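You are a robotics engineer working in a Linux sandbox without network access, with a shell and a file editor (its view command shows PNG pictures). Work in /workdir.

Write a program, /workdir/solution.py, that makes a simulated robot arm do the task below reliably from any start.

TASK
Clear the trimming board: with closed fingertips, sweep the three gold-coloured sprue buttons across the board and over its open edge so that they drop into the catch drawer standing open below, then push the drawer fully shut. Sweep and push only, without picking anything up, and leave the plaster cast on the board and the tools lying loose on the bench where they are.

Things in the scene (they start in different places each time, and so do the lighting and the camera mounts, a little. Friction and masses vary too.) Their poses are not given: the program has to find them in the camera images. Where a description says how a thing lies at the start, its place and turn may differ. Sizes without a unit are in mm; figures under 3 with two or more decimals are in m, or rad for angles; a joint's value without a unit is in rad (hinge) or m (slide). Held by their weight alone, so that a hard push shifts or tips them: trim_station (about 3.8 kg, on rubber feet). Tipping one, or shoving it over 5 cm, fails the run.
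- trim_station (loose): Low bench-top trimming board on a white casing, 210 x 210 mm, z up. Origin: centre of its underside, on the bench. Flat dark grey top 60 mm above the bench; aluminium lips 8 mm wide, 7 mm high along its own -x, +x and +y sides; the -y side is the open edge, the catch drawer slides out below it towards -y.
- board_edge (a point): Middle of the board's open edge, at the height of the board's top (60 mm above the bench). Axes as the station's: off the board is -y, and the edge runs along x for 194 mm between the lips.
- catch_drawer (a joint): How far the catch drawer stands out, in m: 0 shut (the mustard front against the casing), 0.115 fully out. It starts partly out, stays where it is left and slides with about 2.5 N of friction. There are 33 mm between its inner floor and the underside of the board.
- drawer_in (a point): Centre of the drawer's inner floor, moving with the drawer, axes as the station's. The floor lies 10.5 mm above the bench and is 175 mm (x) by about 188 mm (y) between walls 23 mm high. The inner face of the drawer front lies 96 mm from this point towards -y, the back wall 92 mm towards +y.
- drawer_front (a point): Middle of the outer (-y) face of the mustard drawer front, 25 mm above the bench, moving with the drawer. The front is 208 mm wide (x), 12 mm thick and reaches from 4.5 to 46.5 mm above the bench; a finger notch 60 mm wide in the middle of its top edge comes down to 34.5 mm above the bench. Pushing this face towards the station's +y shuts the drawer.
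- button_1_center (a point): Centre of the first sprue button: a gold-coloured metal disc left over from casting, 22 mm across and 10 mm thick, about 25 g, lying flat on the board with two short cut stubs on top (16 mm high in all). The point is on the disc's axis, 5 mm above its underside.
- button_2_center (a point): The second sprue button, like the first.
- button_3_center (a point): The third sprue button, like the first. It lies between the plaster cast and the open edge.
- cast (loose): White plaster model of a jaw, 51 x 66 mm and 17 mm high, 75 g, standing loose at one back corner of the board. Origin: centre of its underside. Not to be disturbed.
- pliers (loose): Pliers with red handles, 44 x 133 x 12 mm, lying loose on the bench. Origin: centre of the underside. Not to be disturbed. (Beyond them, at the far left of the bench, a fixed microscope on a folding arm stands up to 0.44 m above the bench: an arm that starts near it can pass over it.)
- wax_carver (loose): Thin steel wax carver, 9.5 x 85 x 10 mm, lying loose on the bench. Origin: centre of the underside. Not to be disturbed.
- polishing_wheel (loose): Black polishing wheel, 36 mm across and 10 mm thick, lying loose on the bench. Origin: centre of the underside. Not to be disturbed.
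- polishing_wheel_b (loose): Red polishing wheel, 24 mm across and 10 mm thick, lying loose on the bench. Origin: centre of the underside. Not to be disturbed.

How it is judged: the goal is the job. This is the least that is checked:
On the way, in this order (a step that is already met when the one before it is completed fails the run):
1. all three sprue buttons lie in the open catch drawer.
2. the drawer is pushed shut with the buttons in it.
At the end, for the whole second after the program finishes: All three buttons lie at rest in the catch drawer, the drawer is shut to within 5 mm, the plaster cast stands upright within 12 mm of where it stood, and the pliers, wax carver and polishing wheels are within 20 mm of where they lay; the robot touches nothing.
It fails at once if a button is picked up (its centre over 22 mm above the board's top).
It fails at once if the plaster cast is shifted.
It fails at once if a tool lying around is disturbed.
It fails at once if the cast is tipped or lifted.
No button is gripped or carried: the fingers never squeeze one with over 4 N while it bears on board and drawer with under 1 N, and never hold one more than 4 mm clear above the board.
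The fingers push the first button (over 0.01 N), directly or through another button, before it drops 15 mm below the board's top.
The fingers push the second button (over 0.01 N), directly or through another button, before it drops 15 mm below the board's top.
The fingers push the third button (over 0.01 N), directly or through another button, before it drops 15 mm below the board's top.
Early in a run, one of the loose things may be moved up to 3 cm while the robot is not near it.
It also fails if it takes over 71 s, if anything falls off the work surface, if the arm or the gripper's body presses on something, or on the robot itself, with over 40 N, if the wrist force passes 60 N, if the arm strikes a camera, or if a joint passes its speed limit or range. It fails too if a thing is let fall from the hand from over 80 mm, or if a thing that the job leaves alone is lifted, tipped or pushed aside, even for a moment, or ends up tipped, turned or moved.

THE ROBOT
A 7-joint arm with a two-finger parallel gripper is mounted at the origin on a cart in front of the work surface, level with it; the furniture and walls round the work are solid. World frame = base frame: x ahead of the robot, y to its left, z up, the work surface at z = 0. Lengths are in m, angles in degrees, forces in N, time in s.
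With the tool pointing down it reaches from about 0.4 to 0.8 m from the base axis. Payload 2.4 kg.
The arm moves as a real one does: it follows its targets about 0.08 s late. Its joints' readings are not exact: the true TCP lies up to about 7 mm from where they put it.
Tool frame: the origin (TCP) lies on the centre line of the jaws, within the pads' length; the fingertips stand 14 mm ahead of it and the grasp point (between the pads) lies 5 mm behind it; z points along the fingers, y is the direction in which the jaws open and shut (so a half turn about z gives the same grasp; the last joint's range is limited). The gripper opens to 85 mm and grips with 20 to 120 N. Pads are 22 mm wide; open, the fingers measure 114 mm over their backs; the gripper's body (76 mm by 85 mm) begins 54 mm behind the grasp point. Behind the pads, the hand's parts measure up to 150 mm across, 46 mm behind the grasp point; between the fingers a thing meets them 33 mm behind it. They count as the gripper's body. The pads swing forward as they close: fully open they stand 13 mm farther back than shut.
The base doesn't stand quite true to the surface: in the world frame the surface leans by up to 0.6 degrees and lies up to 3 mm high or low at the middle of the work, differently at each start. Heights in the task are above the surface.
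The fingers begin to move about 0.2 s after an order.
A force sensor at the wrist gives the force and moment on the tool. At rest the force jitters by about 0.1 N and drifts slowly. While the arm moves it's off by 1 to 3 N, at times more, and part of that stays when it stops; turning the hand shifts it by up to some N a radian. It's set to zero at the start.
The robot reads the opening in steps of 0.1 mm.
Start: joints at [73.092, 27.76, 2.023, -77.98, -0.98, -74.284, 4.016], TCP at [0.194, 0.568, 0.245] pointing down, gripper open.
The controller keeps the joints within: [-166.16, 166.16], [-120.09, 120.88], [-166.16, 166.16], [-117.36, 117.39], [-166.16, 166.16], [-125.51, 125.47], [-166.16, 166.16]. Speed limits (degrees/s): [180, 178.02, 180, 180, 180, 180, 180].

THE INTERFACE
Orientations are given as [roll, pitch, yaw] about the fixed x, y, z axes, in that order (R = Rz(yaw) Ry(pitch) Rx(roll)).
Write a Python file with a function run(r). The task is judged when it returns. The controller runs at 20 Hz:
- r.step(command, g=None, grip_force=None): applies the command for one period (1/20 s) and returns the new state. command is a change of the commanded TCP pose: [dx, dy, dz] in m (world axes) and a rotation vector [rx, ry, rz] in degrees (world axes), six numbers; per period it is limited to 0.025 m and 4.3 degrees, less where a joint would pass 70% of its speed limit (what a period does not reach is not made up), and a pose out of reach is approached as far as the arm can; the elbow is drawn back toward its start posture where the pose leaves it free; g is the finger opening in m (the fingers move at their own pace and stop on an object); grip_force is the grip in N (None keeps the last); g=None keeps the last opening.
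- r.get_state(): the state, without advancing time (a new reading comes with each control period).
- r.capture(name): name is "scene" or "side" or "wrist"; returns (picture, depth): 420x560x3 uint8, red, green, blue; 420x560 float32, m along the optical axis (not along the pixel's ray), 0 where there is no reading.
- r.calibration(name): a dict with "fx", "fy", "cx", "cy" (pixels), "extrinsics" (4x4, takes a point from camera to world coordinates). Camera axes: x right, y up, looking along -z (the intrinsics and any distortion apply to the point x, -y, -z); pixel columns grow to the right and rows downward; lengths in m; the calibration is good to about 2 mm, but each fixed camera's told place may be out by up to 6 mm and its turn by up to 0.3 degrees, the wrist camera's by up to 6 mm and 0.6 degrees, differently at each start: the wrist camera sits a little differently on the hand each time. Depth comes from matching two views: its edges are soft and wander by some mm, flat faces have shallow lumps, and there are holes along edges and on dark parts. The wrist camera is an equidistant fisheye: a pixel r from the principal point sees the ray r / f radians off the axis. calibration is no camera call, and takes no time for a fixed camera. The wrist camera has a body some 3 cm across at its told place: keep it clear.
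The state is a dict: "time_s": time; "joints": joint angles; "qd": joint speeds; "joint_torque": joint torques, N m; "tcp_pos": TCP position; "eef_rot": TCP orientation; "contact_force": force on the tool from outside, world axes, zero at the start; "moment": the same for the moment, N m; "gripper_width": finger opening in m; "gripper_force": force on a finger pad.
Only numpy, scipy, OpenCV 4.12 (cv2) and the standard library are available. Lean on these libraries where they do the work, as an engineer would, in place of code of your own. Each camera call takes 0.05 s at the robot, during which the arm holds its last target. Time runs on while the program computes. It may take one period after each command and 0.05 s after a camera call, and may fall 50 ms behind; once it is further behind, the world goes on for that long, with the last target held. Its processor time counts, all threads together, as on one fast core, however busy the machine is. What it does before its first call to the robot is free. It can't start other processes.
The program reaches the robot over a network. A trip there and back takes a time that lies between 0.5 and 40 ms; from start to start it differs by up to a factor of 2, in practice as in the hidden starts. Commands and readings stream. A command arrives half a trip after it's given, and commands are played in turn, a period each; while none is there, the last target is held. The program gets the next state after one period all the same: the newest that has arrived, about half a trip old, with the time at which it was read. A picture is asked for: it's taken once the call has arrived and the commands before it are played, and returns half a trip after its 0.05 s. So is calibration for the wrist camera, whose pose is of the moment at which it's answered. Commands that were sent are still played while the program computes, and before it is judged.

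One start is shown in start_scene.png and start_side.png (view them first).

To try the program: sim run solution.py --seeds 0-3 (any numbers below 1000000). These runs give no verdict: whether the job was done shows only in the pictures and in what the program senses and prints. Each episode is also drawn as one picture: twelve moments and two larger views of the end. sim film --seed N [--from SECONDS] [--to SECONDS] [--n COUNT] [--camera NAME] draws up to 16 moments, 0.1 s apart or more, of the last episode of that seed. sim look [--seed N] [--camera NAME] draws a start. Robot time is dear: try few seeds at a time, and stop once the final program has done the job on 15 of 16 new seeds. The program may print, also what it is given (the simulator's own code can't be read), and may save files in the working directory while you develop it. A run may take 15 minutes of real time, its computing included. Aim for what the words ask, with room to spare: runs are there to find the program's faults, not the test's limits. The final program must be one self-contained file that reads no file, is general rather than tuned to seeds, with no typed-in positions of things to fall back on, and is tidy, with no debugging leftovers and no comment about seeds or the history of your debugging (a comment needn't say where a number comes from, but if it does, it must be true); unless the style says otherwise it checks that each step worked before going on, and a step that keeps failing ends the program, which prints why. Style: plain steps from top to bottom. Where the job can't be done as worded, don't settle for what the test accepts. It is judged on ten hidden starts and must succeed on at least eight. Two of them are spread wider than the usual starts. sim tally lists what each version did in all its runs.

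View /workdir/start_scene.png

View /workdir/start_side.png

```bash
cd /workdir; ls -la; sim --help; sim run --help; sim look --help; sim film --help; nproc; python3 -c "import cv2,scipy,numpy;print(cv2.__version__,scipy.__version__,numpy.__version__)"
```

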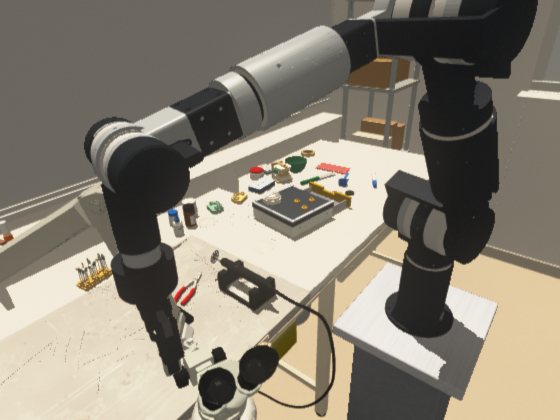

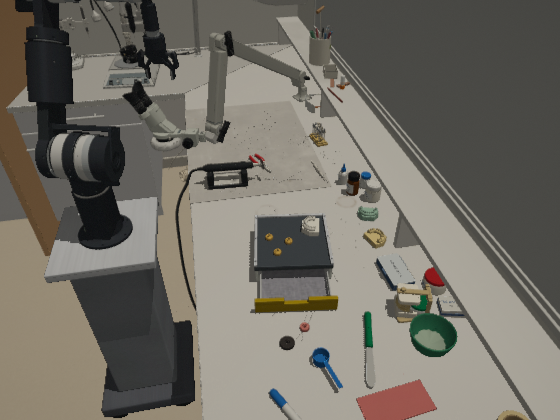

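```text
total 580
drwxr-xr-x  3 agent agent   4096 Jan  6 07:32 .
drwxr-xr-x 23 root  root    4096 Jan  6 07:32 ..
drwxr-xr-x  2 agent agent   4096 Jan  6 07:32 pics
-rw-r--r--  1 agent agent 305639 Jan  1  1970 start_scene.png
-rw-r--r--  1 agent agent 272862 Jan  1  1970 start_side.png
usage: sim [-h] {run,look,film,tally} ...

positional arguments:
  {run,look,film,tally}

options:
  -h, --help            show this help message and exit
usage: sim run [-h] [--seeds SEEDS] [--film] program

positional arguments:
  program

options:
  -h, --help     show this help message and exit
  --seeds SEEDS
  --film
usage: sim look [-h] [--seed SEED] [--camera CAMERA]

options:
  -h, --help       show this help message and exit
  --seed SEED
  --camera CAMERA
usage: sim film [-h] [--seed SEED] [--from START] [--to STOP] [--n N]
                [--camera CAMERA]

options:
  -h, --help       show this help message and exit
  --seed SEED
  --from START
  --to STOP
  --n N
  --camera CAMERA
4
4.12.0 1.16.1 2.3.5
```

```bash
cd /workdir; for s in 1 2 3 4 5 6; do sim look --seed $s --camera side; done; sim look --seed 1 --camera wrist; ls pics; sim tally
```

```text
picture: /workdir/pics/look_1.png
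picture: /workdir/pics/look_2.png
picture: /workdir/pics/look_3.png
picture: /workdir/pics/look_4.png
picture: /workdir/pics/look_5.png
picture: /workdir/pics/look_6.png
picture: /workdir/pics/look_7.png
look_1.png
look_2.png
look_3.png
look_4.png
look_5.png
look_6.png
look_7.png
no runs yet
```

```bash
cd /workdir; python3 -c "
import cv2,numpy as np
a=[cv2.imread(f'pics/look_{i}.png') for i in range(1,8)]
print([x.shape for x in a])
cv2.imwrite('m.png',np.vstack([np.hstack(a[:3]),np.hstack(a[3:6])]))"
```

View /workdir/m.png

View /workdir/pics/look_7.png

```text
[(420, 560, 3), (420, 560, 3), (420, 560, 3), (420, 560, 3), (420, 560, 3), (420, 560, 3), (420, 560, 3)]
```

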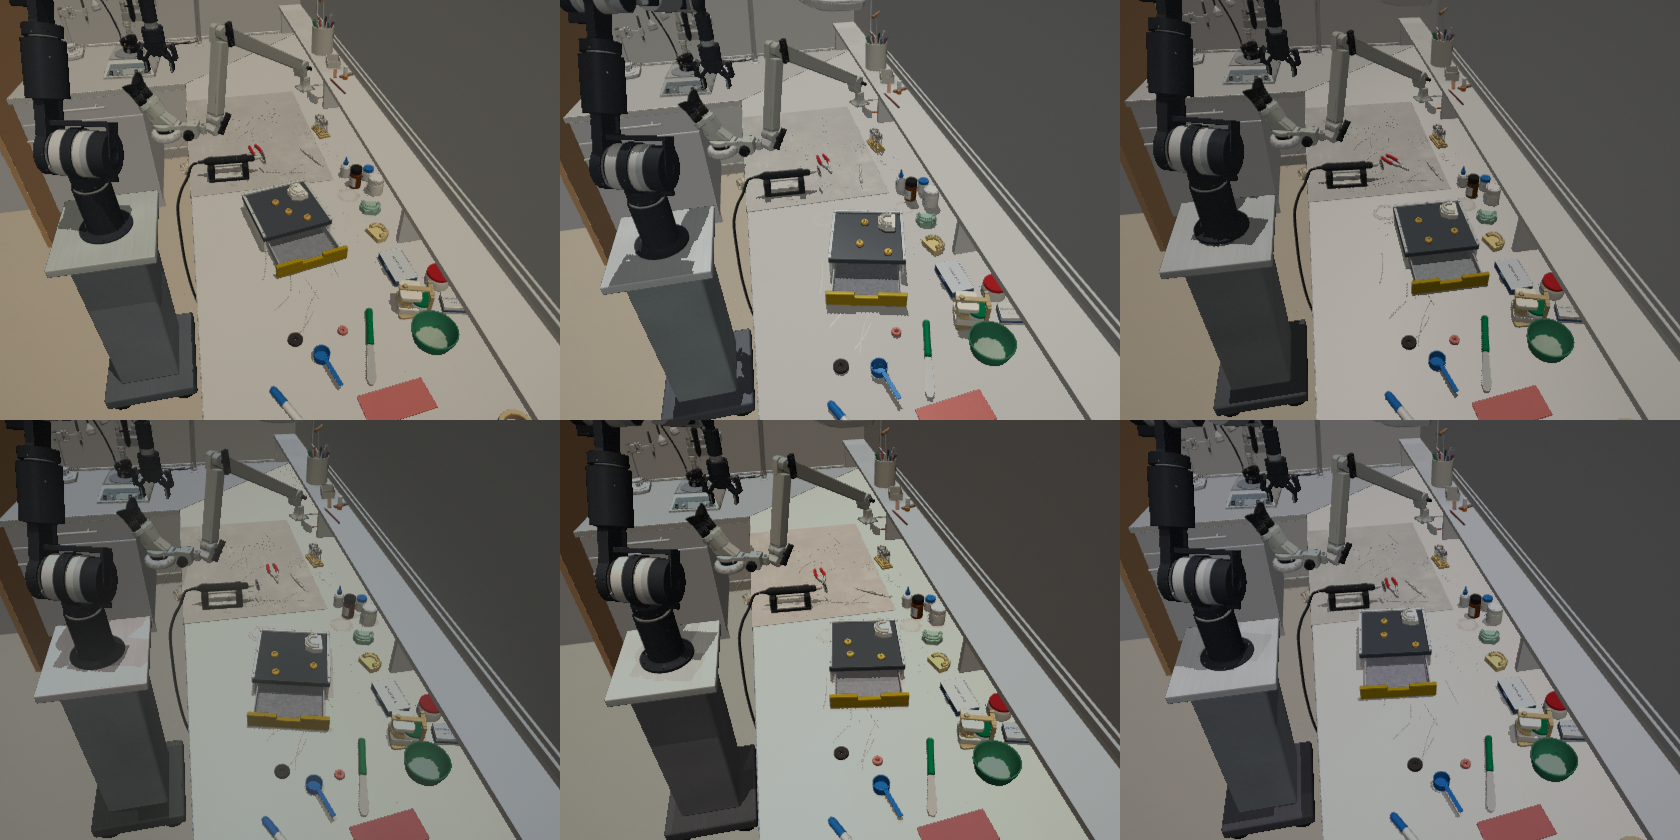

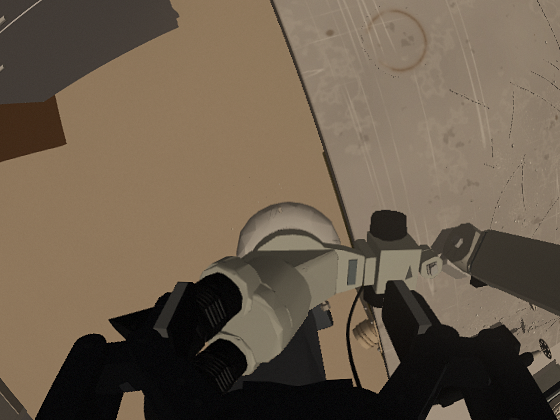

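```bash
cd /workdir; mkdir -p d; cat > p0.py <<'E'
import numpy as np, pickle, time
def run(r):
    s=r.get_state(); print(s)
    D={'s':s}
    for n in ['scene','side','wrist']:
        D[n]=(r.capture(n),r.calibration(n))
        print(n,D[n][1])
    pickle.dump(D,open('d/p0_%d.pkl'%(abs(int(s['joints'][0]*1000))),'wb'))
E
sim run p0.py --seeds 0-2; ls d
```

```text
seed 0: ran (1.59 s)
  peaks (forces smoothed over 0.04 s; joint_speed as a share of its limit): {'wrist_N': 0.02, 'joint_speed': 0.0}
  printed:
    {'time_s': 0.0, 'joints': array([ 73.09228372,  27.76085229,   2.02679782, -78.02897969,
            -0.97450729, -74.28403245,   4.01659732]), 'qd': array([-0.14345539, -0.06467113, -0.11592141,  0.00682531,  0.05202857,
            0.15325574,  0.03624231]), 'joint_torque': array([-6.67135918e-02, -3.93030840e+01, -1.59664394e+00,  1.42209126e+01,
           -6.35158730e-01, -2.50676207e-03,  2.81063878e-02]), 'tcp_pos': array([0.19356194, 0.56752379, 0.24490513]), 'eef_rot': array([-1.79997884e+02,  5.71770710e-02,  7.11691963e+01]), 'contact_force': array([0., 0., 0.]), 'moment': array([-0.00405777, -0.00262471, -0.00610352]), 'gripper_force': 0.0, 'gripper_width': 0.085384}
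    scene {'fx': 374.2237547453666, 'fy': 374.2237547453666, 'cx': 275.4866077096739, 'cy': 207.2229711487214, 'extrinsics': array([[-0.78440507,  0.27254721, -0.55715949, -0.18051063],
           [-0.61966946, -0.38317709,  0.68497086,  0.74931989],
           [-0.02680386,  0.88254934,  0.46945524,  0.65961098],
           [ 0.        ,  0.        ,  0.        ,  1.        ]])}
    side {'fx': 446.9487008465948, 'fy': 446.9487008465948, 'cx': 285.58866895028615, 'cy': 213.68055030059827, 'extrinsics': array([[ 0.97703267,  0.14696185, -0.15430285,  0.33694207],
           [-0.21210072,  0.60102611, -0.7705718 , -1.11845211],
           [-0.02050462,  0.78560157,  0.61839286,  0.88134265],
           [ 0.        ,  0.        ,  0.        ,  1.        ]])}
    wrist {'fx': 339.0354238401371, 'fy': 339.0354238401371, 'cx': 279.36705870098973, 'cy': 214.08120367540184, 'extrinsics': array([[ 9.46819531e-01,  3.05565559e-01,  1.00809049e-01,
             2.11600704e-01],
           [-3.21764210e-01,  8.99882495e-01,  2.94413464e-01,
             6.46111068e-01],
           [-7.53683634e-04, -3.11193163e-01,  9.50346383e-01,
             3.73253371e-01],
           [ 0.00000000e+00,  0.00000000e+00,  0.00000000e+00,
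             1.00000000e+00]])}
seed 1: ran (1.53 s)
  peaks (forces smoothed over 0.04 s; joint_speed as a share of its limit): {'wrist_N': 0.02, 'joint_speed': 0.0}
  printed:
    {'time_s': 0.0, 'joints': array([ 73.09340836,  27.81815669,   2.02682243, -78.02906914,
            -0.97436681, -74.28414951,   4.01639052]), 'qd': array([-0.11315293, -0.00634848,  0.1482462 ,  0.1330761 ,  0.04993708,
            0.05389149,  0.07076899]), 'joint_torque': array([-3.20971792e-01, -3.48815063e+01, -1.65150350e+00,  1.42966263e+01,
           -6.21943900e-01,  2.58138545e-02,  2.75828307e-02]), 'tcp_pos': array([0.19354288, 0.56750465, 0.24430503]), 'eef_rot': array([-1.79999674e+02,  1.14665002e-01,  7.11705100e+01]), 'contact_force': array([0., 0., 0.]), 'moment': array([ 0.00602302, -0.01378039,  0.00407707]), 'gripper_force': 0.0, 'gripper_width': 0.085384}
    scene {'fx': 374.2237547453666, 'fy': 374.2237547453666, 'cx': 275.4866077096739, 'cy': 207.2229711487214, 'extrinsics': array([[-0.7607962 ,  0.30747322, -0.57153247, -0.15901029],
           [-0.648988  , -0.35782602,  0.67139788,  0.77172232],
           [ 0.00192768,  0.88171467,  0.4717791 ,  0.66000091],
           [ 0.        ,  0.        ,  0.        ,  1.        ]])}
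    side {'fx': 446.9487008465948, 'fy': 446.9487008465948, 'cx': 285.58866895028615, 'cy': 213.68055030059827, 'extrinsics': array([[ 0.98117072,  0.13751295, -0.13562524,  0.36189908],
           [-0.19240166,  0.63444718, -0.74863768, -1.10804112],
           [-0.01690032,  0.76063589,  0.64895872,  0.90947281],
           [ 0.        ,  0.        ,  0.        ,  1.        ]])}
    wrist {'fx': 339.0354238401371, 'fy': 339.0354238401371, 'cx': 279.36705870098973, 'cy': 214.08120367540184, 'extrinsics': array([[ 9.46825571e-01,  3.05454512e-01,  1.01088474e-01,
             2.11617449e-01],
           [-3.21746508e-01,  8.99584071e-01,  2.95343333e-01,
             6.46216893e-01],
           [-7.23627413e-04, -3.12163484e-01,  9.50028124e-01,
             3.72560274e-01],
           [ 0.00000000e+00,  0.00000000e+00,  0.00000000e+00,
             1.00000000e+00]])}
seed 2: ran (1.52 s)
  peaks (forces smoothed over 0.04 s; joint_speed as a share of its limit): {'wrist_N': 0.02, 'joint_speed': 0.0}
  printed:
    {'time_s': 0.0, 'joints': array([ 73.09231193,  27.76095214,   2.02667252, -78.02897404,
            -0.97462216, -74.28373619,   4.0164648 ]), 'qd': array([ 0.07854878,  0.03666453,  0.07785791, -0.10605551,  0.05706744,
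            0.04406786,  0.00609942]), 'joint_torque': array([-7.56275390e-03, -3.93640230e+01, -1.61090704e+00,  1.42095936e+01,
           -6.23357350e-01, -3.43565028e-03, -4.88311329e-03]), 'tcp_pos': array([0.1935637 , 0.56752474, 0.24490431]), 'eef_rot': array([-1.79998035e+02,  5.69660500e-02,  7.11692771e+01]), 'contact_force': array([0., 0., 0.]), 'moment': array([ 0.00151688,  0.00791364, -0.00431007]), 'gripper_force': 0.0, 'gripper_width': 0.085384}
    scene {'fx': 374.2237547453666, 'fy': 374.2237547453666, 'cx': 275.4866077096739, 'cy': 207.2229711487214, 'extrinsics': array([[-0.76650367,  0.30210132, -0.56675119, -0.18645593],
           [-0.64222714, -0.36611556,  0.67342683,  0.74808104],
           [-0.0040533 ,  0.88016713,  0.47464659,  0.66467663],
           [ 0.        ,  0.        ,  0.        ,  1.        ]])}
    side {'fx': 446.9487008465948, 'fy': 446.9487008465948, 'cx': 285.58866895028615, 'cy': 213.68055030059827, 'extrinsics': array([[ 0.97966972,  0.13224729, -0.15085718,  0.3578697 ],
           [-0.20019789,  0.59586195, -0.77773346, -1.11982573],
           [-0.01296309,  0.79212322,  0.61022354,  0.89458424],
           [ 0.        ,  0.        ,  0.        ,  1.        ]])}
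    wrist {'fx': 339.0354238401371, 'fy': 339.0354238401371, 'cx': 279.36705870098973, 'cy': 214.08120367540184, 'extrinsics': array([[ 9.46817932e-01,  3.05570024e-01,  1.00810533e-01,
             2.11601193e-01],
           [-3.21768918e-01,  8.99880165e-01,  2.94415441e-01,
             6.46113832e-01],
           [-7.52865938e-04, -3.11195515e-01,  9.50345613e-01,
             3.73245420e-01],
           [ 0.00000000e+00,  0.00000000e+00,  0.00000000e+00,
             1.00000000e+00]])}
3 run
p0_73092.pkl
p0_73093.pkl
```

```bash
cd /workdir; cat > lib.py <<'E'
import numpy as np, cv2, pickle
from scipy.spatial.transform import Rotation as Ro
def cloud(dep,c,fish=False):
    v,u=np.mgrid[:dep.shape[0],:dep.shape[1]]
    x=(u-c['cx'])/c['fx'];y=(v-c['cy'])/c['fy']
    if fish:
        t=np.hypot(x,y)+1e-9;k=np.tan(np.minimum(t,1.5))/t;x=x*k;y=y*k
    P=np.stack([x*dep,-y*dep,-dep],-1);E=c['extrinsics']
    return P@E[:3,:3].T+E[:3,3]
E
cat > v.py <<'E'
from lib import *
D=pickle.load(open('d/p0_73092.pkl','rb'))
top=np.zeros((900,700,3),np.uint8);hz=np.full((900,700),-.1)
for n in ['scene','side','wrist']:
    (im,dep),c=D[n];P=cloud(dep,c,n=='wrist')[dep>0];C=im[dep>0]
    k=(P[:,2]>-.03)&(P[:,2]<.6);P=P[k];C=C[k]
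    for i in np.argsort(P[:,2]):
        u=int((P[i,0]+.2)*500);v=int((1.1-P[i,1])*500)
        if 0<=u<699 and 0<=v<899 and P[i,2]>hz[v,u]: top[v:v+2,u:u+2]=C[i,::-1];hz[v:v+2,u:u+2]=P[i,2]
h=cv2.applyColorMap(np.clip(hz*500+10,0,255).astype(np.uint8),cv2.COLORMAP_JET)
o=np.hstack([top,h])
for y in np.arange(-.6,1.1,.2): cv2.putText(o,'%.1f'%y,(0,int((1.1-y)*500)),0,.5,(255,255,255))
for x in np.arange(0,1.2,.2):
  for d in(0,700):cv2.putText(o,'|%.1f'%x,(d+int((x+.2)*500),890),0,.5,(255,255,255))
cv2.imwrite('m.png',o)
s=D['s'];T=np.eye(4);T[:3,:3]=Ro.from_euler('xyz',s['eef_rot'],degrees=True).as_matrix();T[:3,3]=s['tcp_pos']
print(np.linalg.inv(T)@D['wrist'][1]['extrinsics'])
E
python3 v.py
```

View /workdir/m.png

```text
[[ 1.06798052e-03  9.50655936e-01  3.10245306e-01  8.00752901e-02]
 [ 9.99999174e-01 -1.23731962e-03  3.49032206e-04 -8.29746454e-03]
 [ 7.15682143e-04  3.10244677e-01 -9.50656472e-01 -1.28427911e-01]
 [ 0.00000000e+00  0.00000000e+00  0.00000000e+00  1.00000000e+00]]
```

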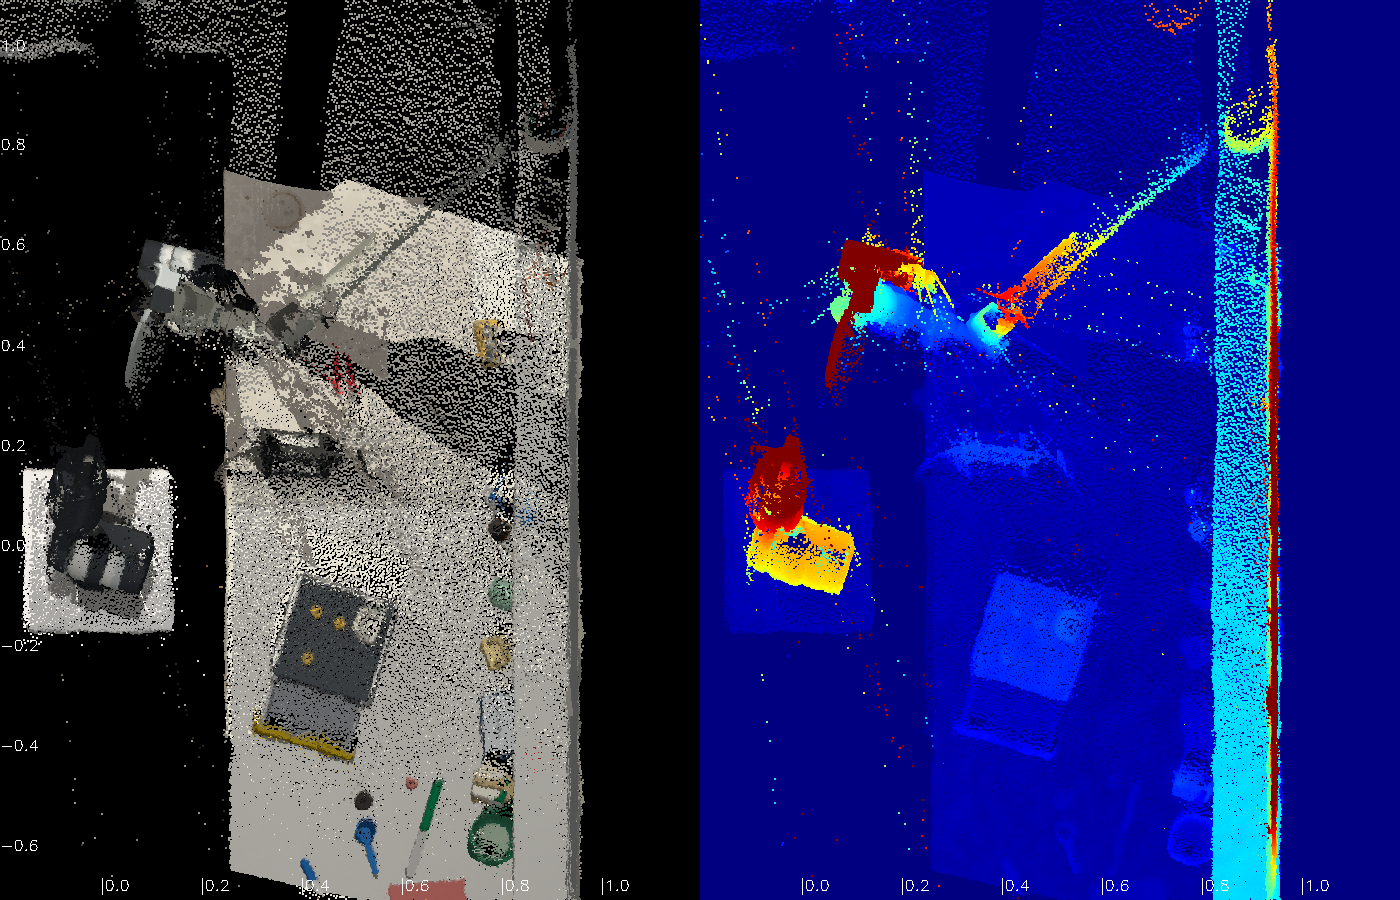

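```bash
cd /workdir; cat > v.py <<'E'
from lib import *
o=[]
for f in ['73092','73093']:
  D=pickle.load(open(f'd/p0_{f}.pkl','rb'))
  for n in ['side','scene']:
    (im,dep),c=D[n];P=cloud(dep,c);hsv=cv2.cvtColor(im,cv2.COLOR_RGB2HSV)
    m=(dep>0)&(abs(P[...,2]-.06)<.015)&(P[...,0]>.2)
    x=im.copy();x[m]=x[m]//2+np.array([127,0,0],np.uint8)
    y=(hsv[...,0]>18)&(hsv[...,0]<32)&(hsv[...,1]>170)&(hsv[...,2]>40);x[y]=(0,255,0);x[dep==0]=(0,0,255)
    o.append(x[...,::-1])
cv2.imwrite('m.png',np.vstack([np.hstack(o[:2]),np.hstack(o[2:])]))
(im,dep),c=pickle.load(open(f'd/p0_73092.pkl','rb'))['side'];hsv=cv2.cvtColor(im,cv2.COLOR_RGB2HSV)
for p in [(305,270),(299,320),(237,269),(255,300),(280,290),(330,240)]:print(p,im[p],hsv[p])
E
python3 v.py
```

View /workdir/m.png

```text
(305, 270) [73 59  8] [ 24 227  73]
(299, 320) [167 164 158] [ 20  14 167]
(237, 269) [56 60 62] [100  25  62]
(255, 300) [138 137 135] [ 20   6 138]
(280, 290) [101 104 105] [ 98  10 105]
(330, 240) [167 165 158] [ 23  14 167]
```

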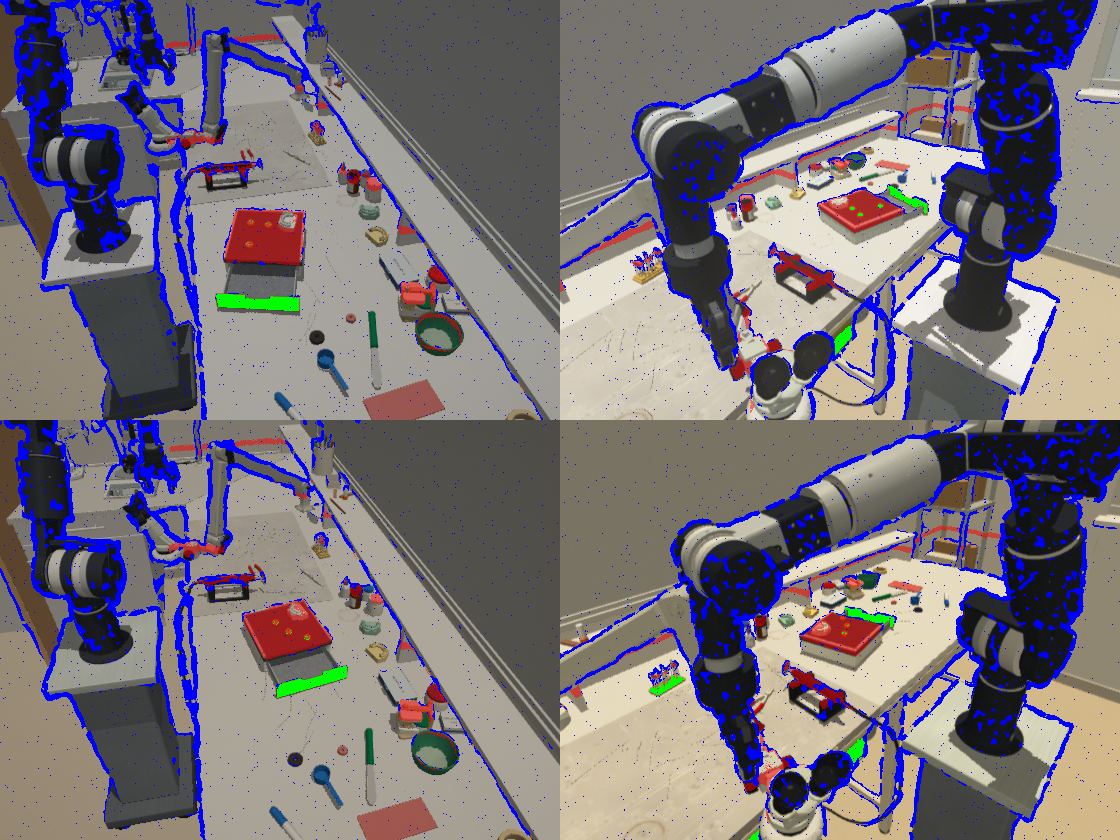

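```bash
cd /workdir; cat > p1.py <<'E'
import numpy as np, pickle, cv2
from scipy.spatial.transform import Rotation as Ro
def cloud(dep,c,fish=False):
    v,u=np.mgrid[:dep.shape[0],:dep.shape[1]]
    x=(u-c['cx'])/c['fx'];y=(v-c['cy'])/c['fy']
    P=np.stack([x*dep,-y*dep,-dep],-1);E=c['extrinsics']
    return P@E[:3,:3].T+E[:3,3]
def down(y): return Ro.from_euler('xyz',[180,0,y],degrees=True)
def run(r):
    s=r.get_state(); A={'p':s['tcp_pos'].copy(),'R':Ro.from_euler('xyz',s['eef_rot'],degrees=True)}
    def go(p,R,v=.3,w=60,g=0):
        p=np.array(p);p0=A['p'];rv=(R*A['R'].inv()).as_rotvec(degrees=True)
        n=int(max(np.linalg.norm(p-p0)/v,np.linalg.norm(rv)/w,.15)*20*1.5)+1
        t=np.linspace(0,1,n+1);f=np.diff(3*t*t-2*t**3)
        for k in f:s=r.step(np.r_[(p-p0)*k,rv*k],g)
        A['p']=p;A['R']=R
        for i in range(6):s=r.step(np.zeros(6))
        print('%.2f'%s['time_s'],np.round((s['tcp_pos']-p)*1000,1),np.round((Ro.from_euler('xyz',s['eef_rot'],degrees=True)*R.inv()).as_rotvec(degrees=True),2),np.round(s['joints']),np.round(s['contact_force'],1),s['gripper_width'])
    im,dep=r.capture('side');P=cloud(dep,r.calibration('side'))
    m=((dep>0)&(abs(P[...,2]-.06)<.015)&(P[...,0]>.2)).astype(np.uint8)
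    n,l,st,_=cv2.connectedComponentsWithStats(cv2.morphologyEx(m,cv2.MORPH_OPEN,np.ones((5,5))));k=1+st[1:,4].argmax()
    (cx,cy),sz,a=cv2.minAreaRect(P[l==k][:,:2].astype(np.float32));a=(a+45)%90-45
    print(cx,cy,sz,a)
    D=[]
    def snap():
        D.append((r.capture('wrist'),r.calibration('wrist'),r.get_state(),r.capture('side'),r.calibration('side')))
    go([*A['p'][:2],.48],A['R'],g=None)
    go([.47,.15,.48],down(20))
    c=np.array([cx,cy,0]);ex=np.array([np.cos(np.radians(a)),np.sin(np.radians(a)),0]);ey=np.cross([0,0,1],ex);z=np.array([0,0,1.])
    go(c-.05*ex-.04*ey+.24*z,down(a));snap()
    go(c-.05*ex-.02*ey+.16*z,down(a));snap()
    go(c+.03*ey+.16*z,down(a-90));snap()
    go(c-.05*ey+.16*z,down(a+90));snap()
    go(c-.06*ex+.075*ey+.10*z,down(a));snap()
    f0=r.get_state()['contact_force']
    for i in range(90):
        s=r.step([0,0,-.0006,0,0,0]);A['p']=A['p']-[0,0,.0006]
        if i%6==0 or s['contact_force'][2]-f0[2]>1.5:print(round(A['p'][2],4),round(s['tcp_pos'][2],4),np.round(s['contact_force']-f0,1))
        if s['contact_force'][2]-f0[2]>4:break
    for i in range(5):
        s=r.step(np.zeros(6));print(round(s['tcp_pos'][2],4),np.round(s['contact_force']-f0,1))
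    go(A['p']+.005*z,down(a));snap()
    go(A['p']+.05*z,down(a))
    pickle.dump(D,open('d/p1_%d.pkl'%(cx*1000),'wb'))
E
sim run p1.py --seeds 0-1; ls d pics
```

```text
seed 0: ran (26.09 s)
  peaks (forces smoothed over 0.04 s; joint_speed as a share of its limit): {'wrist_N': 5.28, 'joint_speed': 0.71}
  printed:
    0.468975692987442 -0.16541053354740143 (0.23305822908878326, 0.21433919668197632) -16.104293823242188
    1.57 [-0.   0.2  1.3] [ 0.15 -0.05  0.  ] [  71.   27.    8.  -44.   -4. -108.    5.] [-0.1  0.1 -0.1] 0.085384
    4.42 [0.6 1.2 0.4] [ 0.06 -0.07  0.07] [  30.   15.  -11.  -64.    3. -102.   -0.] [ 1.  -0.6 -0.1] 0.0
    6.87 [ 0.4  0.9 -0. ] [ 0.03 -0.02  0.05] [ -3.  15. -20. -99.   5. -67.  -9.] [ 1.2 -1.6  0.1] 0.0
    7.83 [-0.5  0.5  0. ] [-0.01  0.03  0.01] [  -4.   19.  -17. -106.    7.  -56.   -7.] [ 1.4 -1.6  0. ] 0.0
    10.58 [0.6 0.4 0.6] [-0.04  0.01  0.01] [  4.  26. -21. -98.  11. -58.  86.] [-0.6 -3.2  0.1] 0.0
    15.63 [-155.2  -36.2   16.1] [-0.36 -2.18 10.05] [  -8.  100. -124. -106.   93. -125.  166.] [-0.2  0.1 -0.1] 0.0
    18.44 [-428. -148.  161.] [ 2.6  -5.37 22.8 ] [ -60.   86. -128. -117.   62. -125.  166.] [ 1.3 -1.2  0.1] 0.0
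    0.0994 0.261 [ 0.1 -0.1  0.1]
    0.0958 0.2602 [-0.1 -0.3  0.2]
    0.0922 0.2575 [-0.3  0.1  0.2]
    0.0886 0.2554 [0.2 0.3 0.2]
    0.085 0.2533 [-0.3  0.1  0.3]
    0.0814 0.2512 [0.  0.  0.4]
    0.0778 0.2491 [0.  0.  0.2]
    0.0742 0.247 [-0.   0.1  0.3]
    0.0706 0.2449 [0.1 0.2 0.4]
    0.067 0.2428 [0.  0.4 0.3]
    0.0634 0.2406 [-0.1  0.1  0.1]
    0.0598 0.2384 [-0.1  0.3  0.5]
    0.0562 0.2362 [0.  0.4 0.2]
    0.0526 0.234 [-0.2  0.2  0.4]
    0.049 0.2317 [0.  0.4 0.3]
    0.2294 [-0.3  0.3  0.3]
    0.2291 [-0.1  0.2  0.3]
    0.229 [-0.1  0.3  0.3]
    0.229 [-0.   0.3  0.3]
    0.229 [-0.1  0.3  0.3]
    23.95 [-440.8 -165.5  181.9] [ 3.26 -5.91 23.  ] [ -62.   90. -125. -117.   67. -125.  166.] [ 1.4 -1.   0.1] 0.0
    24.76 [-445.5 -159.8  180.6] [ 3.13 -5.82 23.09] [ -62.   84. -127. -113.   61. -125.  166.] [ 1. -1. -0.] 0.0
seed 1: ran (23.39 s)
  peaks (forces smoothed over 0.04 s; joint_speed as a share of its limit): {'wrist_N': 17.45, 'joint_speed': 0.33}
  printed:
    0.5442541241645813 -0.08458134531974792 (0.2207249104976654, 0.23265206813812256) 9.844988822937012
    1.56 [0.  0.2 1.7] [ 0.18 -0.06  0.  ] [  71.   28.    8.  -44.   -4. -108.    5.] [-0.1  0.   0.1] 0.085384
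    4.41 [0.6 1.2 1. ] [ 0.08 -0.12  0.07] [  30.   15.  -11.  -63.    3. -102.   -0.] [-1.  -0.1  0.2] 0.0
    6.61 [0.4 1.1 0.6] [ 0.06 -0.08  0.06] [ -1.  21. -14. -90.   5. -70. -25.] [-1.  0. -0.] 0.0
    7.53 [0.1 0.6 0.9] [ 0.03 -0.1   0.  ] [ -1.  24. -11. -98.   5. -58. -23.] [-1.3 -0.1 -0. ] 0.0
    10.23 [0.6 0.5 1.2] [-0.11 -0.03  0.02] [ 10.  30. -16. -91.   9. -61.  71.] [-1.5  1.2  0.2] 0.0
    15.24 [0.2 0.4 1. ] [0.1  0.01 0.02] [ -19.   27.   12.  -92.   -6.  -62. -105.] [0.5 0.5 0. ] 0.0
    18.00 [0.3 0.4 1.1] [ 0.01 -0.12 -0.04] [  10.   25.  -11. -107.    6.  -48.  -13.] [-1.   0.   0.1] 0.0
    0.0994 0.1008 [0.1 0.  0.1]
    0.0958 0.0979 [-0.1  0.1  0.1]
    0.0922 0.0942 [-0.  -0.1 -0.1]
    0.0886 0.0906 [-0.1 -0.1 -0.2]
    0.085 0.087 [ 0.1 -0.  -0.1]
    0.0814 0.0834 [-0.3 -0.   0.1]
    0.0778 0.0797 [-0.1  0.  -0.1]
    0.0742 0.0761 [-0.1  0.  -0.2]
    0.0718 0.0738 [-0.7  0.5  5.4]
    0.0736 [-2.2  1.5 16. ]
    0.0736 [-2.3  1.5 16.2]
    0.0736 [-2.7  1.5 16.5]
    0.0736 [-2.8  1.4 16.7]
    0.0736 [-2.8  1.4 17.1]
    21.32 [-0.3  0.3  0.3] [ 0.04 -0.05 -0.04] [   9.   27.  -10. -108.    6.  -45.  -13.] [-1.1 -0.1  0.1] 0.0
    22.07 [0.8 0.4 1.5] [ 0.01 -0.19 -0.  ] [  10.   23.  -10. -106.    5.  -52.  -12.] [-0.8 -0.   0. ] 0.0
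seed 0 drawn, picture: /workdir/pics/film_5_0.png
seed 1 drawn, picture: /workdir/pics/film_5_1.png
2 run
d:
p0_73092.pkl
p0_73093.pkl
p1_468.pkl
p1_544.pkl

pics:
film_5_0.png
film_5_1.png
look_1.png
look_2.png
look_3.png
look_4.png
look_5.png
look_6.png
look_7.png
```

```bash
cd /workdir; cat > v.py <<'E'
from lib import *
D=pickle.load(open('d/p1_544.pkl','rb'));D0=pickle.load(open('d/p1_468.pkl','rb'))
a=[d[0][0][...,::-1] for d in D+D0[:3]]
cv2.imwrite('m.png',np.vstack([np.hstack(a[i:i+3]) for i in (0,3,6)]))
o=[]
for d in [D[0],D[1],D[5]]:
    (im,dep),c=d[:2];P=cloud(dep,c,True)
    h=cv2.applyColorMap(np.clip((P[...,2]-.04)*5000,0,255).astype(np.uint8),cv2.COLORMAP_JET);h[dep==0]=0;o.append(h)
s=cv2.resize(D[5][3][0][110:250,200:387,::-1],(560,420),interpolation=cv2.INTER_CUBIC)
cv2.imwrite('m2.png',np.vstack([np.hstack(o[:2]),np.hstack([o[2],s])]))
E
python3 v.py
```

View /workdir/m.png

View /workdir/m2.png

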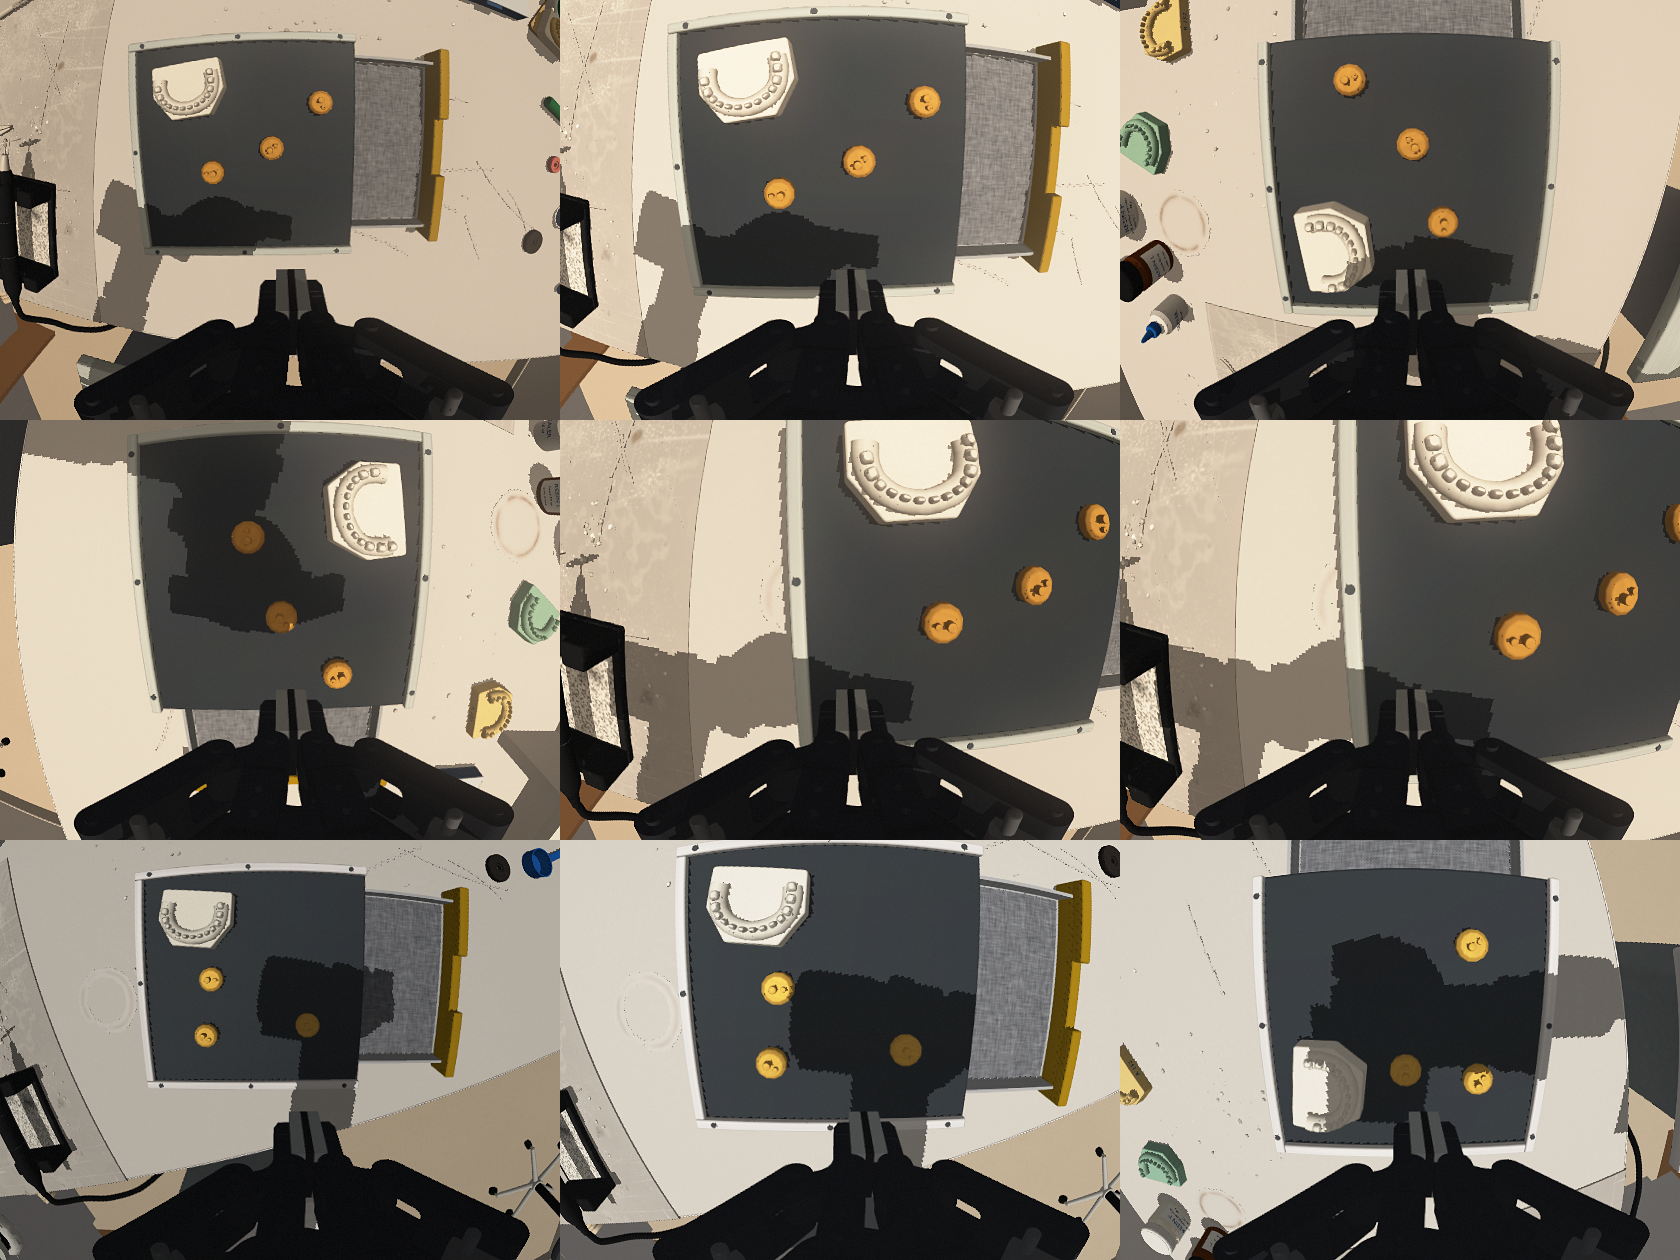

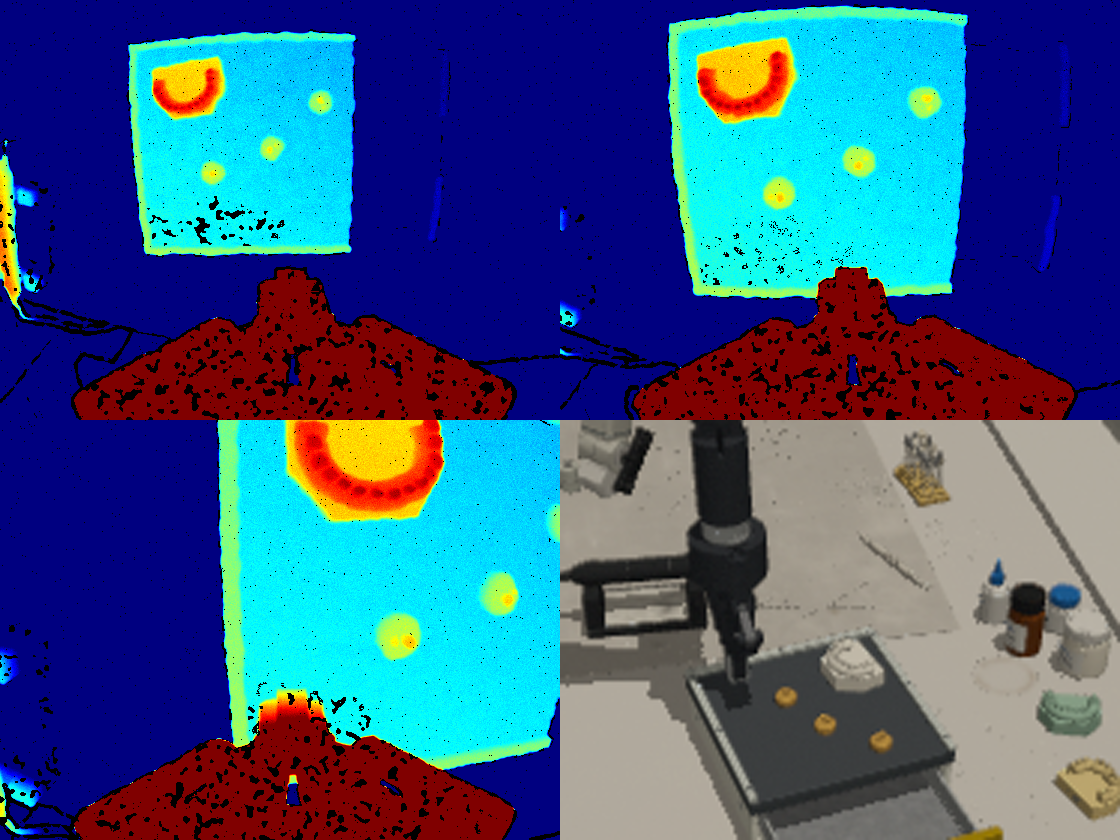

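```bash
cd /workdir; cat > v.py <<'E'
from lib import *
import matplotlib; 
E
python3 v.py; cat > v.py <<'E'
from lib import *
np.set_printoptions(precision=1,suppress=True,linewidth=200)
o=[]
for f,N in(('544',6),('468',3)):
  D=pickle.load(open(f'd/p1_{f}.pkl','rb'))[:N]
  for i,d in enumerate(D):
    (im,dep),c,s=d[:3];P=cloud(dep,c,True)
    R=Ro.from_euler('xyz',s['eef_rot'],degrees=True).as_matrix();Q=(P-s['tcp_pos'])@R*1000
    hsv=cv2.cvtColor(im,cv2.COLOR_RGB2HSV)
    g=((hsv[...,0]>8)&(hsv[...,0]<32)&(hsv[...,1]>110)&(hsv[...,2]>40)&(P[...,2]>.055)&(P[...,2]<.085)&(dep>0)).astype(np.uint8)
    n,l,st,_=cv2.connectedComponentsWithStats(g)
    print(f,i,sorted([tuple(np.round(P[l==k].mean(0)*1000,1).tolist()) for k in range(1,n) if st[k,4]>150]))
    if i<2:
      m=(dep>0)&(Q[...,2]<25)&(abs(Q[...,1])<40)
      for z in range(-30,20,4):
        q=Q[m&(Q[...,2]>z)&(Q[...,2]<z+4)&(Q[...,0]<30)]
        if len(q)>5:print('  z',z,len(q),'y',np.percentile(q[:,1],[1,99]),'x',np.percentile(q[:,0],[5,50,95]))
    if i in(0,2): o.append(cv2.resize((255*(im[250:340,240:350,::-1]/255)**.5).astype(np.uint8),None,fx=6,fy=6,interpolation=cv2.INTER_NEAREST))
cv2.imwrite('m.png',np.vstack([np.hstack(o[:2]),np.hstack(o[2:])]))
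E
python3 v.py
```

View /workdir/m.png

```text
544 0 [(512.3, -58.9, 67.8), (542.9, -108.5, 66.7), (590.8, -143.8, 65.8)]
  z -30 377 y [-37.8  36.3] x [-15.7   8.1  11.1]
  z -26 513 y [-27.5  31.2] x [-9.5  5.6  9.1]
  z -22 243 y [-35.1  36.3] x [-12.9   8.4   9.4]
  z -18 283 y [-18.9  16.3] x [3.2 7.9 8.8]
  z -14 293 y [-30.5   9.9] x [3.5 7.8 8.9]
  z -10 310 y [-30.  15.] x [-6.1  6.3  8.7]
  z -6 257 y [-30.1  12.6] x [0.9 7.8 8.8]
  z -2 247 y [-26.5   9.8] x [2.  7.8 8.8]
  z 2 184 y [-22.4  11.2] x [-3.7  6.6  8.9]
  z 6 93 y [-21.   12.5] x [-14.3   8.    8.7]
  z 10 34 y [-18.1   9.3] x [-25.9   6.2   7.6]
  z 14 9 y [-17.7  11.8] x [-11.5  -1.    5.2]
  z 18 17 y [-18.   13.3] x [-25.1  -0.4   3.6]
544 1 [(513.6, -59.7, 68.8), (543.8, -109.0, 67.5), (591.5, -144.0, 66.8)]
  z -30 403 y [-35.2  31.8] x [-7.8  8.5 11. ]
  z -26 543 y [-22.9  34. ] x [-11.4   3.8   9.1]
  z -22 244 y [-35.2  36.7] x [-2.8  8.3  9.1]
  z -18 265 y [-28.9  27.6] x [-4.9  7.8  8.9]
  z -14 321 y [-33.6  14. ] x [-4.6  6.1  8.7]
  z -10 312 y [-16.5  18.9] x [2.1 7.4 8.8]
  z -6 285 y [-16.7  20.4] x [3.  5.  8.7]
  z -2 248 y [-19.5  21. ] x [-3.1  7.8  8.8]
  z 2 190 y [-17.2  10.5] x [0.2 8.  8.9]
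  z 6 106 y [-17.3  18. ] x [-35.2   8.    8.7]
  z 10 50 y [-19.1  11.8] x [-11.8   3.5   7.5]
  z 14 25 y [-19.   14.2] x [-41.5  -0.1   5.5]
  z 18 17 y [-19.   30.8] x [-34.3  -6.5   3.8]
544 2 [(518.2, -60.3, 66.9), (548.7, -109.8, 66.6), (596.5, -144.9, 66.1)]
544 3 [(511.8, -65.6, 68.5), (542.3, -114.7, 67.6), (590.0, -150.0, 66.4)]
544 4 [(513.3, -58.6, 67.4), (543.4, -107.6, 66.2), (590.7, -142.8, 64.8)]
544 5 [(513.8, -58.3, 67.7), (543.8, -107.2, 66.5), (589.8, -138.3, 62.8)]
468 0 [(416.6, -207.8, 72.7), (433.7, -117.4, 75.1), (480.7, -137.8, 74.1)]
  z -30 370 y [-30.6  33.8] x [-11.4   5.9   9.9]
  z -26 466 y [-28.8  29.3] x [-11.    7.1   8.7]
  z -22 236 y [-32.8  32.2] x [-16.    7.8   8.7]
  z -18 325 y [-28.4  26. ] x [-4.5  7.4  8.8]
  z -14 285 y [-25.4  26.1] x [-6.5  7.5  8.8]
  z -10 280 y [-12.   17.2] x [1.9 7.9 9. ]
  z -6 249 y [-30.5  16.8] x [-10.3   6.6   9.2]
  z -2 237 y [-13.6  26.6] x [-5.8  5.8  8.6]
  z 2 152 y [-11.3  24. ] x [-5.2  7.8  8.5]
  z 6 61 y [-22.2  24.6] x [-9.1  6.7  7.9]
  z 10 29 y [-12.   32.2] x [-15.8   1.4   5.8]
  z 14 26 y [-10.6  21.2] x [-13.9   2.6   4.2]
  z 18 9 y [-28.7  10.3] x [-62.8   0.7   1.8]
468 1 [(417.6, -208.4, 72.1), (434.5, -118.3, 73.8), (481.2, -138.8, 74.0)]
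  z -30 404 y [-27.8  33.1] x [-9.   5.7  9.7]
  z -26 446 y [-34.5  26.5] x [-8.4  7.3  8.7]
  z -22 278 y [-22.7  26.4] x [-2.6  7.8  8.8]
  z -18 318 y [-23.8  27.8] x [-4.9  7.   8.8]
  z -14 319 y [-31.5  19.4] x [-6.6  4.7  8.8]
  z -10 327 y [-21.4  32.1] x [-1.8  5.3  8.9]
  z -6 285 y [-25.7  23.3] x [-10.1   5.1   8.9]
  z -2 196 y [-16.4  34. ] x [-3.4  7.   8.5]
  z 2 142 y [-25.3  25. ] x [-14.3   7.7   8.4]
  z 6 62 y [-18.8  39. ] x [-24.1   6.3   7.9]
  z 10 34 y [-27.1  32.3] x [-15.2   4.1   6.3]
  z 14 19 y [-31.8  22.1] x [-76.4  -2.1   3.9]
  z 18 15 y [-34.6  22.2] x [-41.1  -2.9   1.9]
468 2 [(418.7, -205.1, 71.8), (435.6, -115.1, 72.6), (482.3, -135.5, 72.5)]
Traceback (most recent call last):
  File "/workdir/v.py", line 2, in <module>
    import matplotlib;
    ^^^^^^^^^^^^^^^^^
ModuleNotFoundError: No module named 'matplotlib'
```

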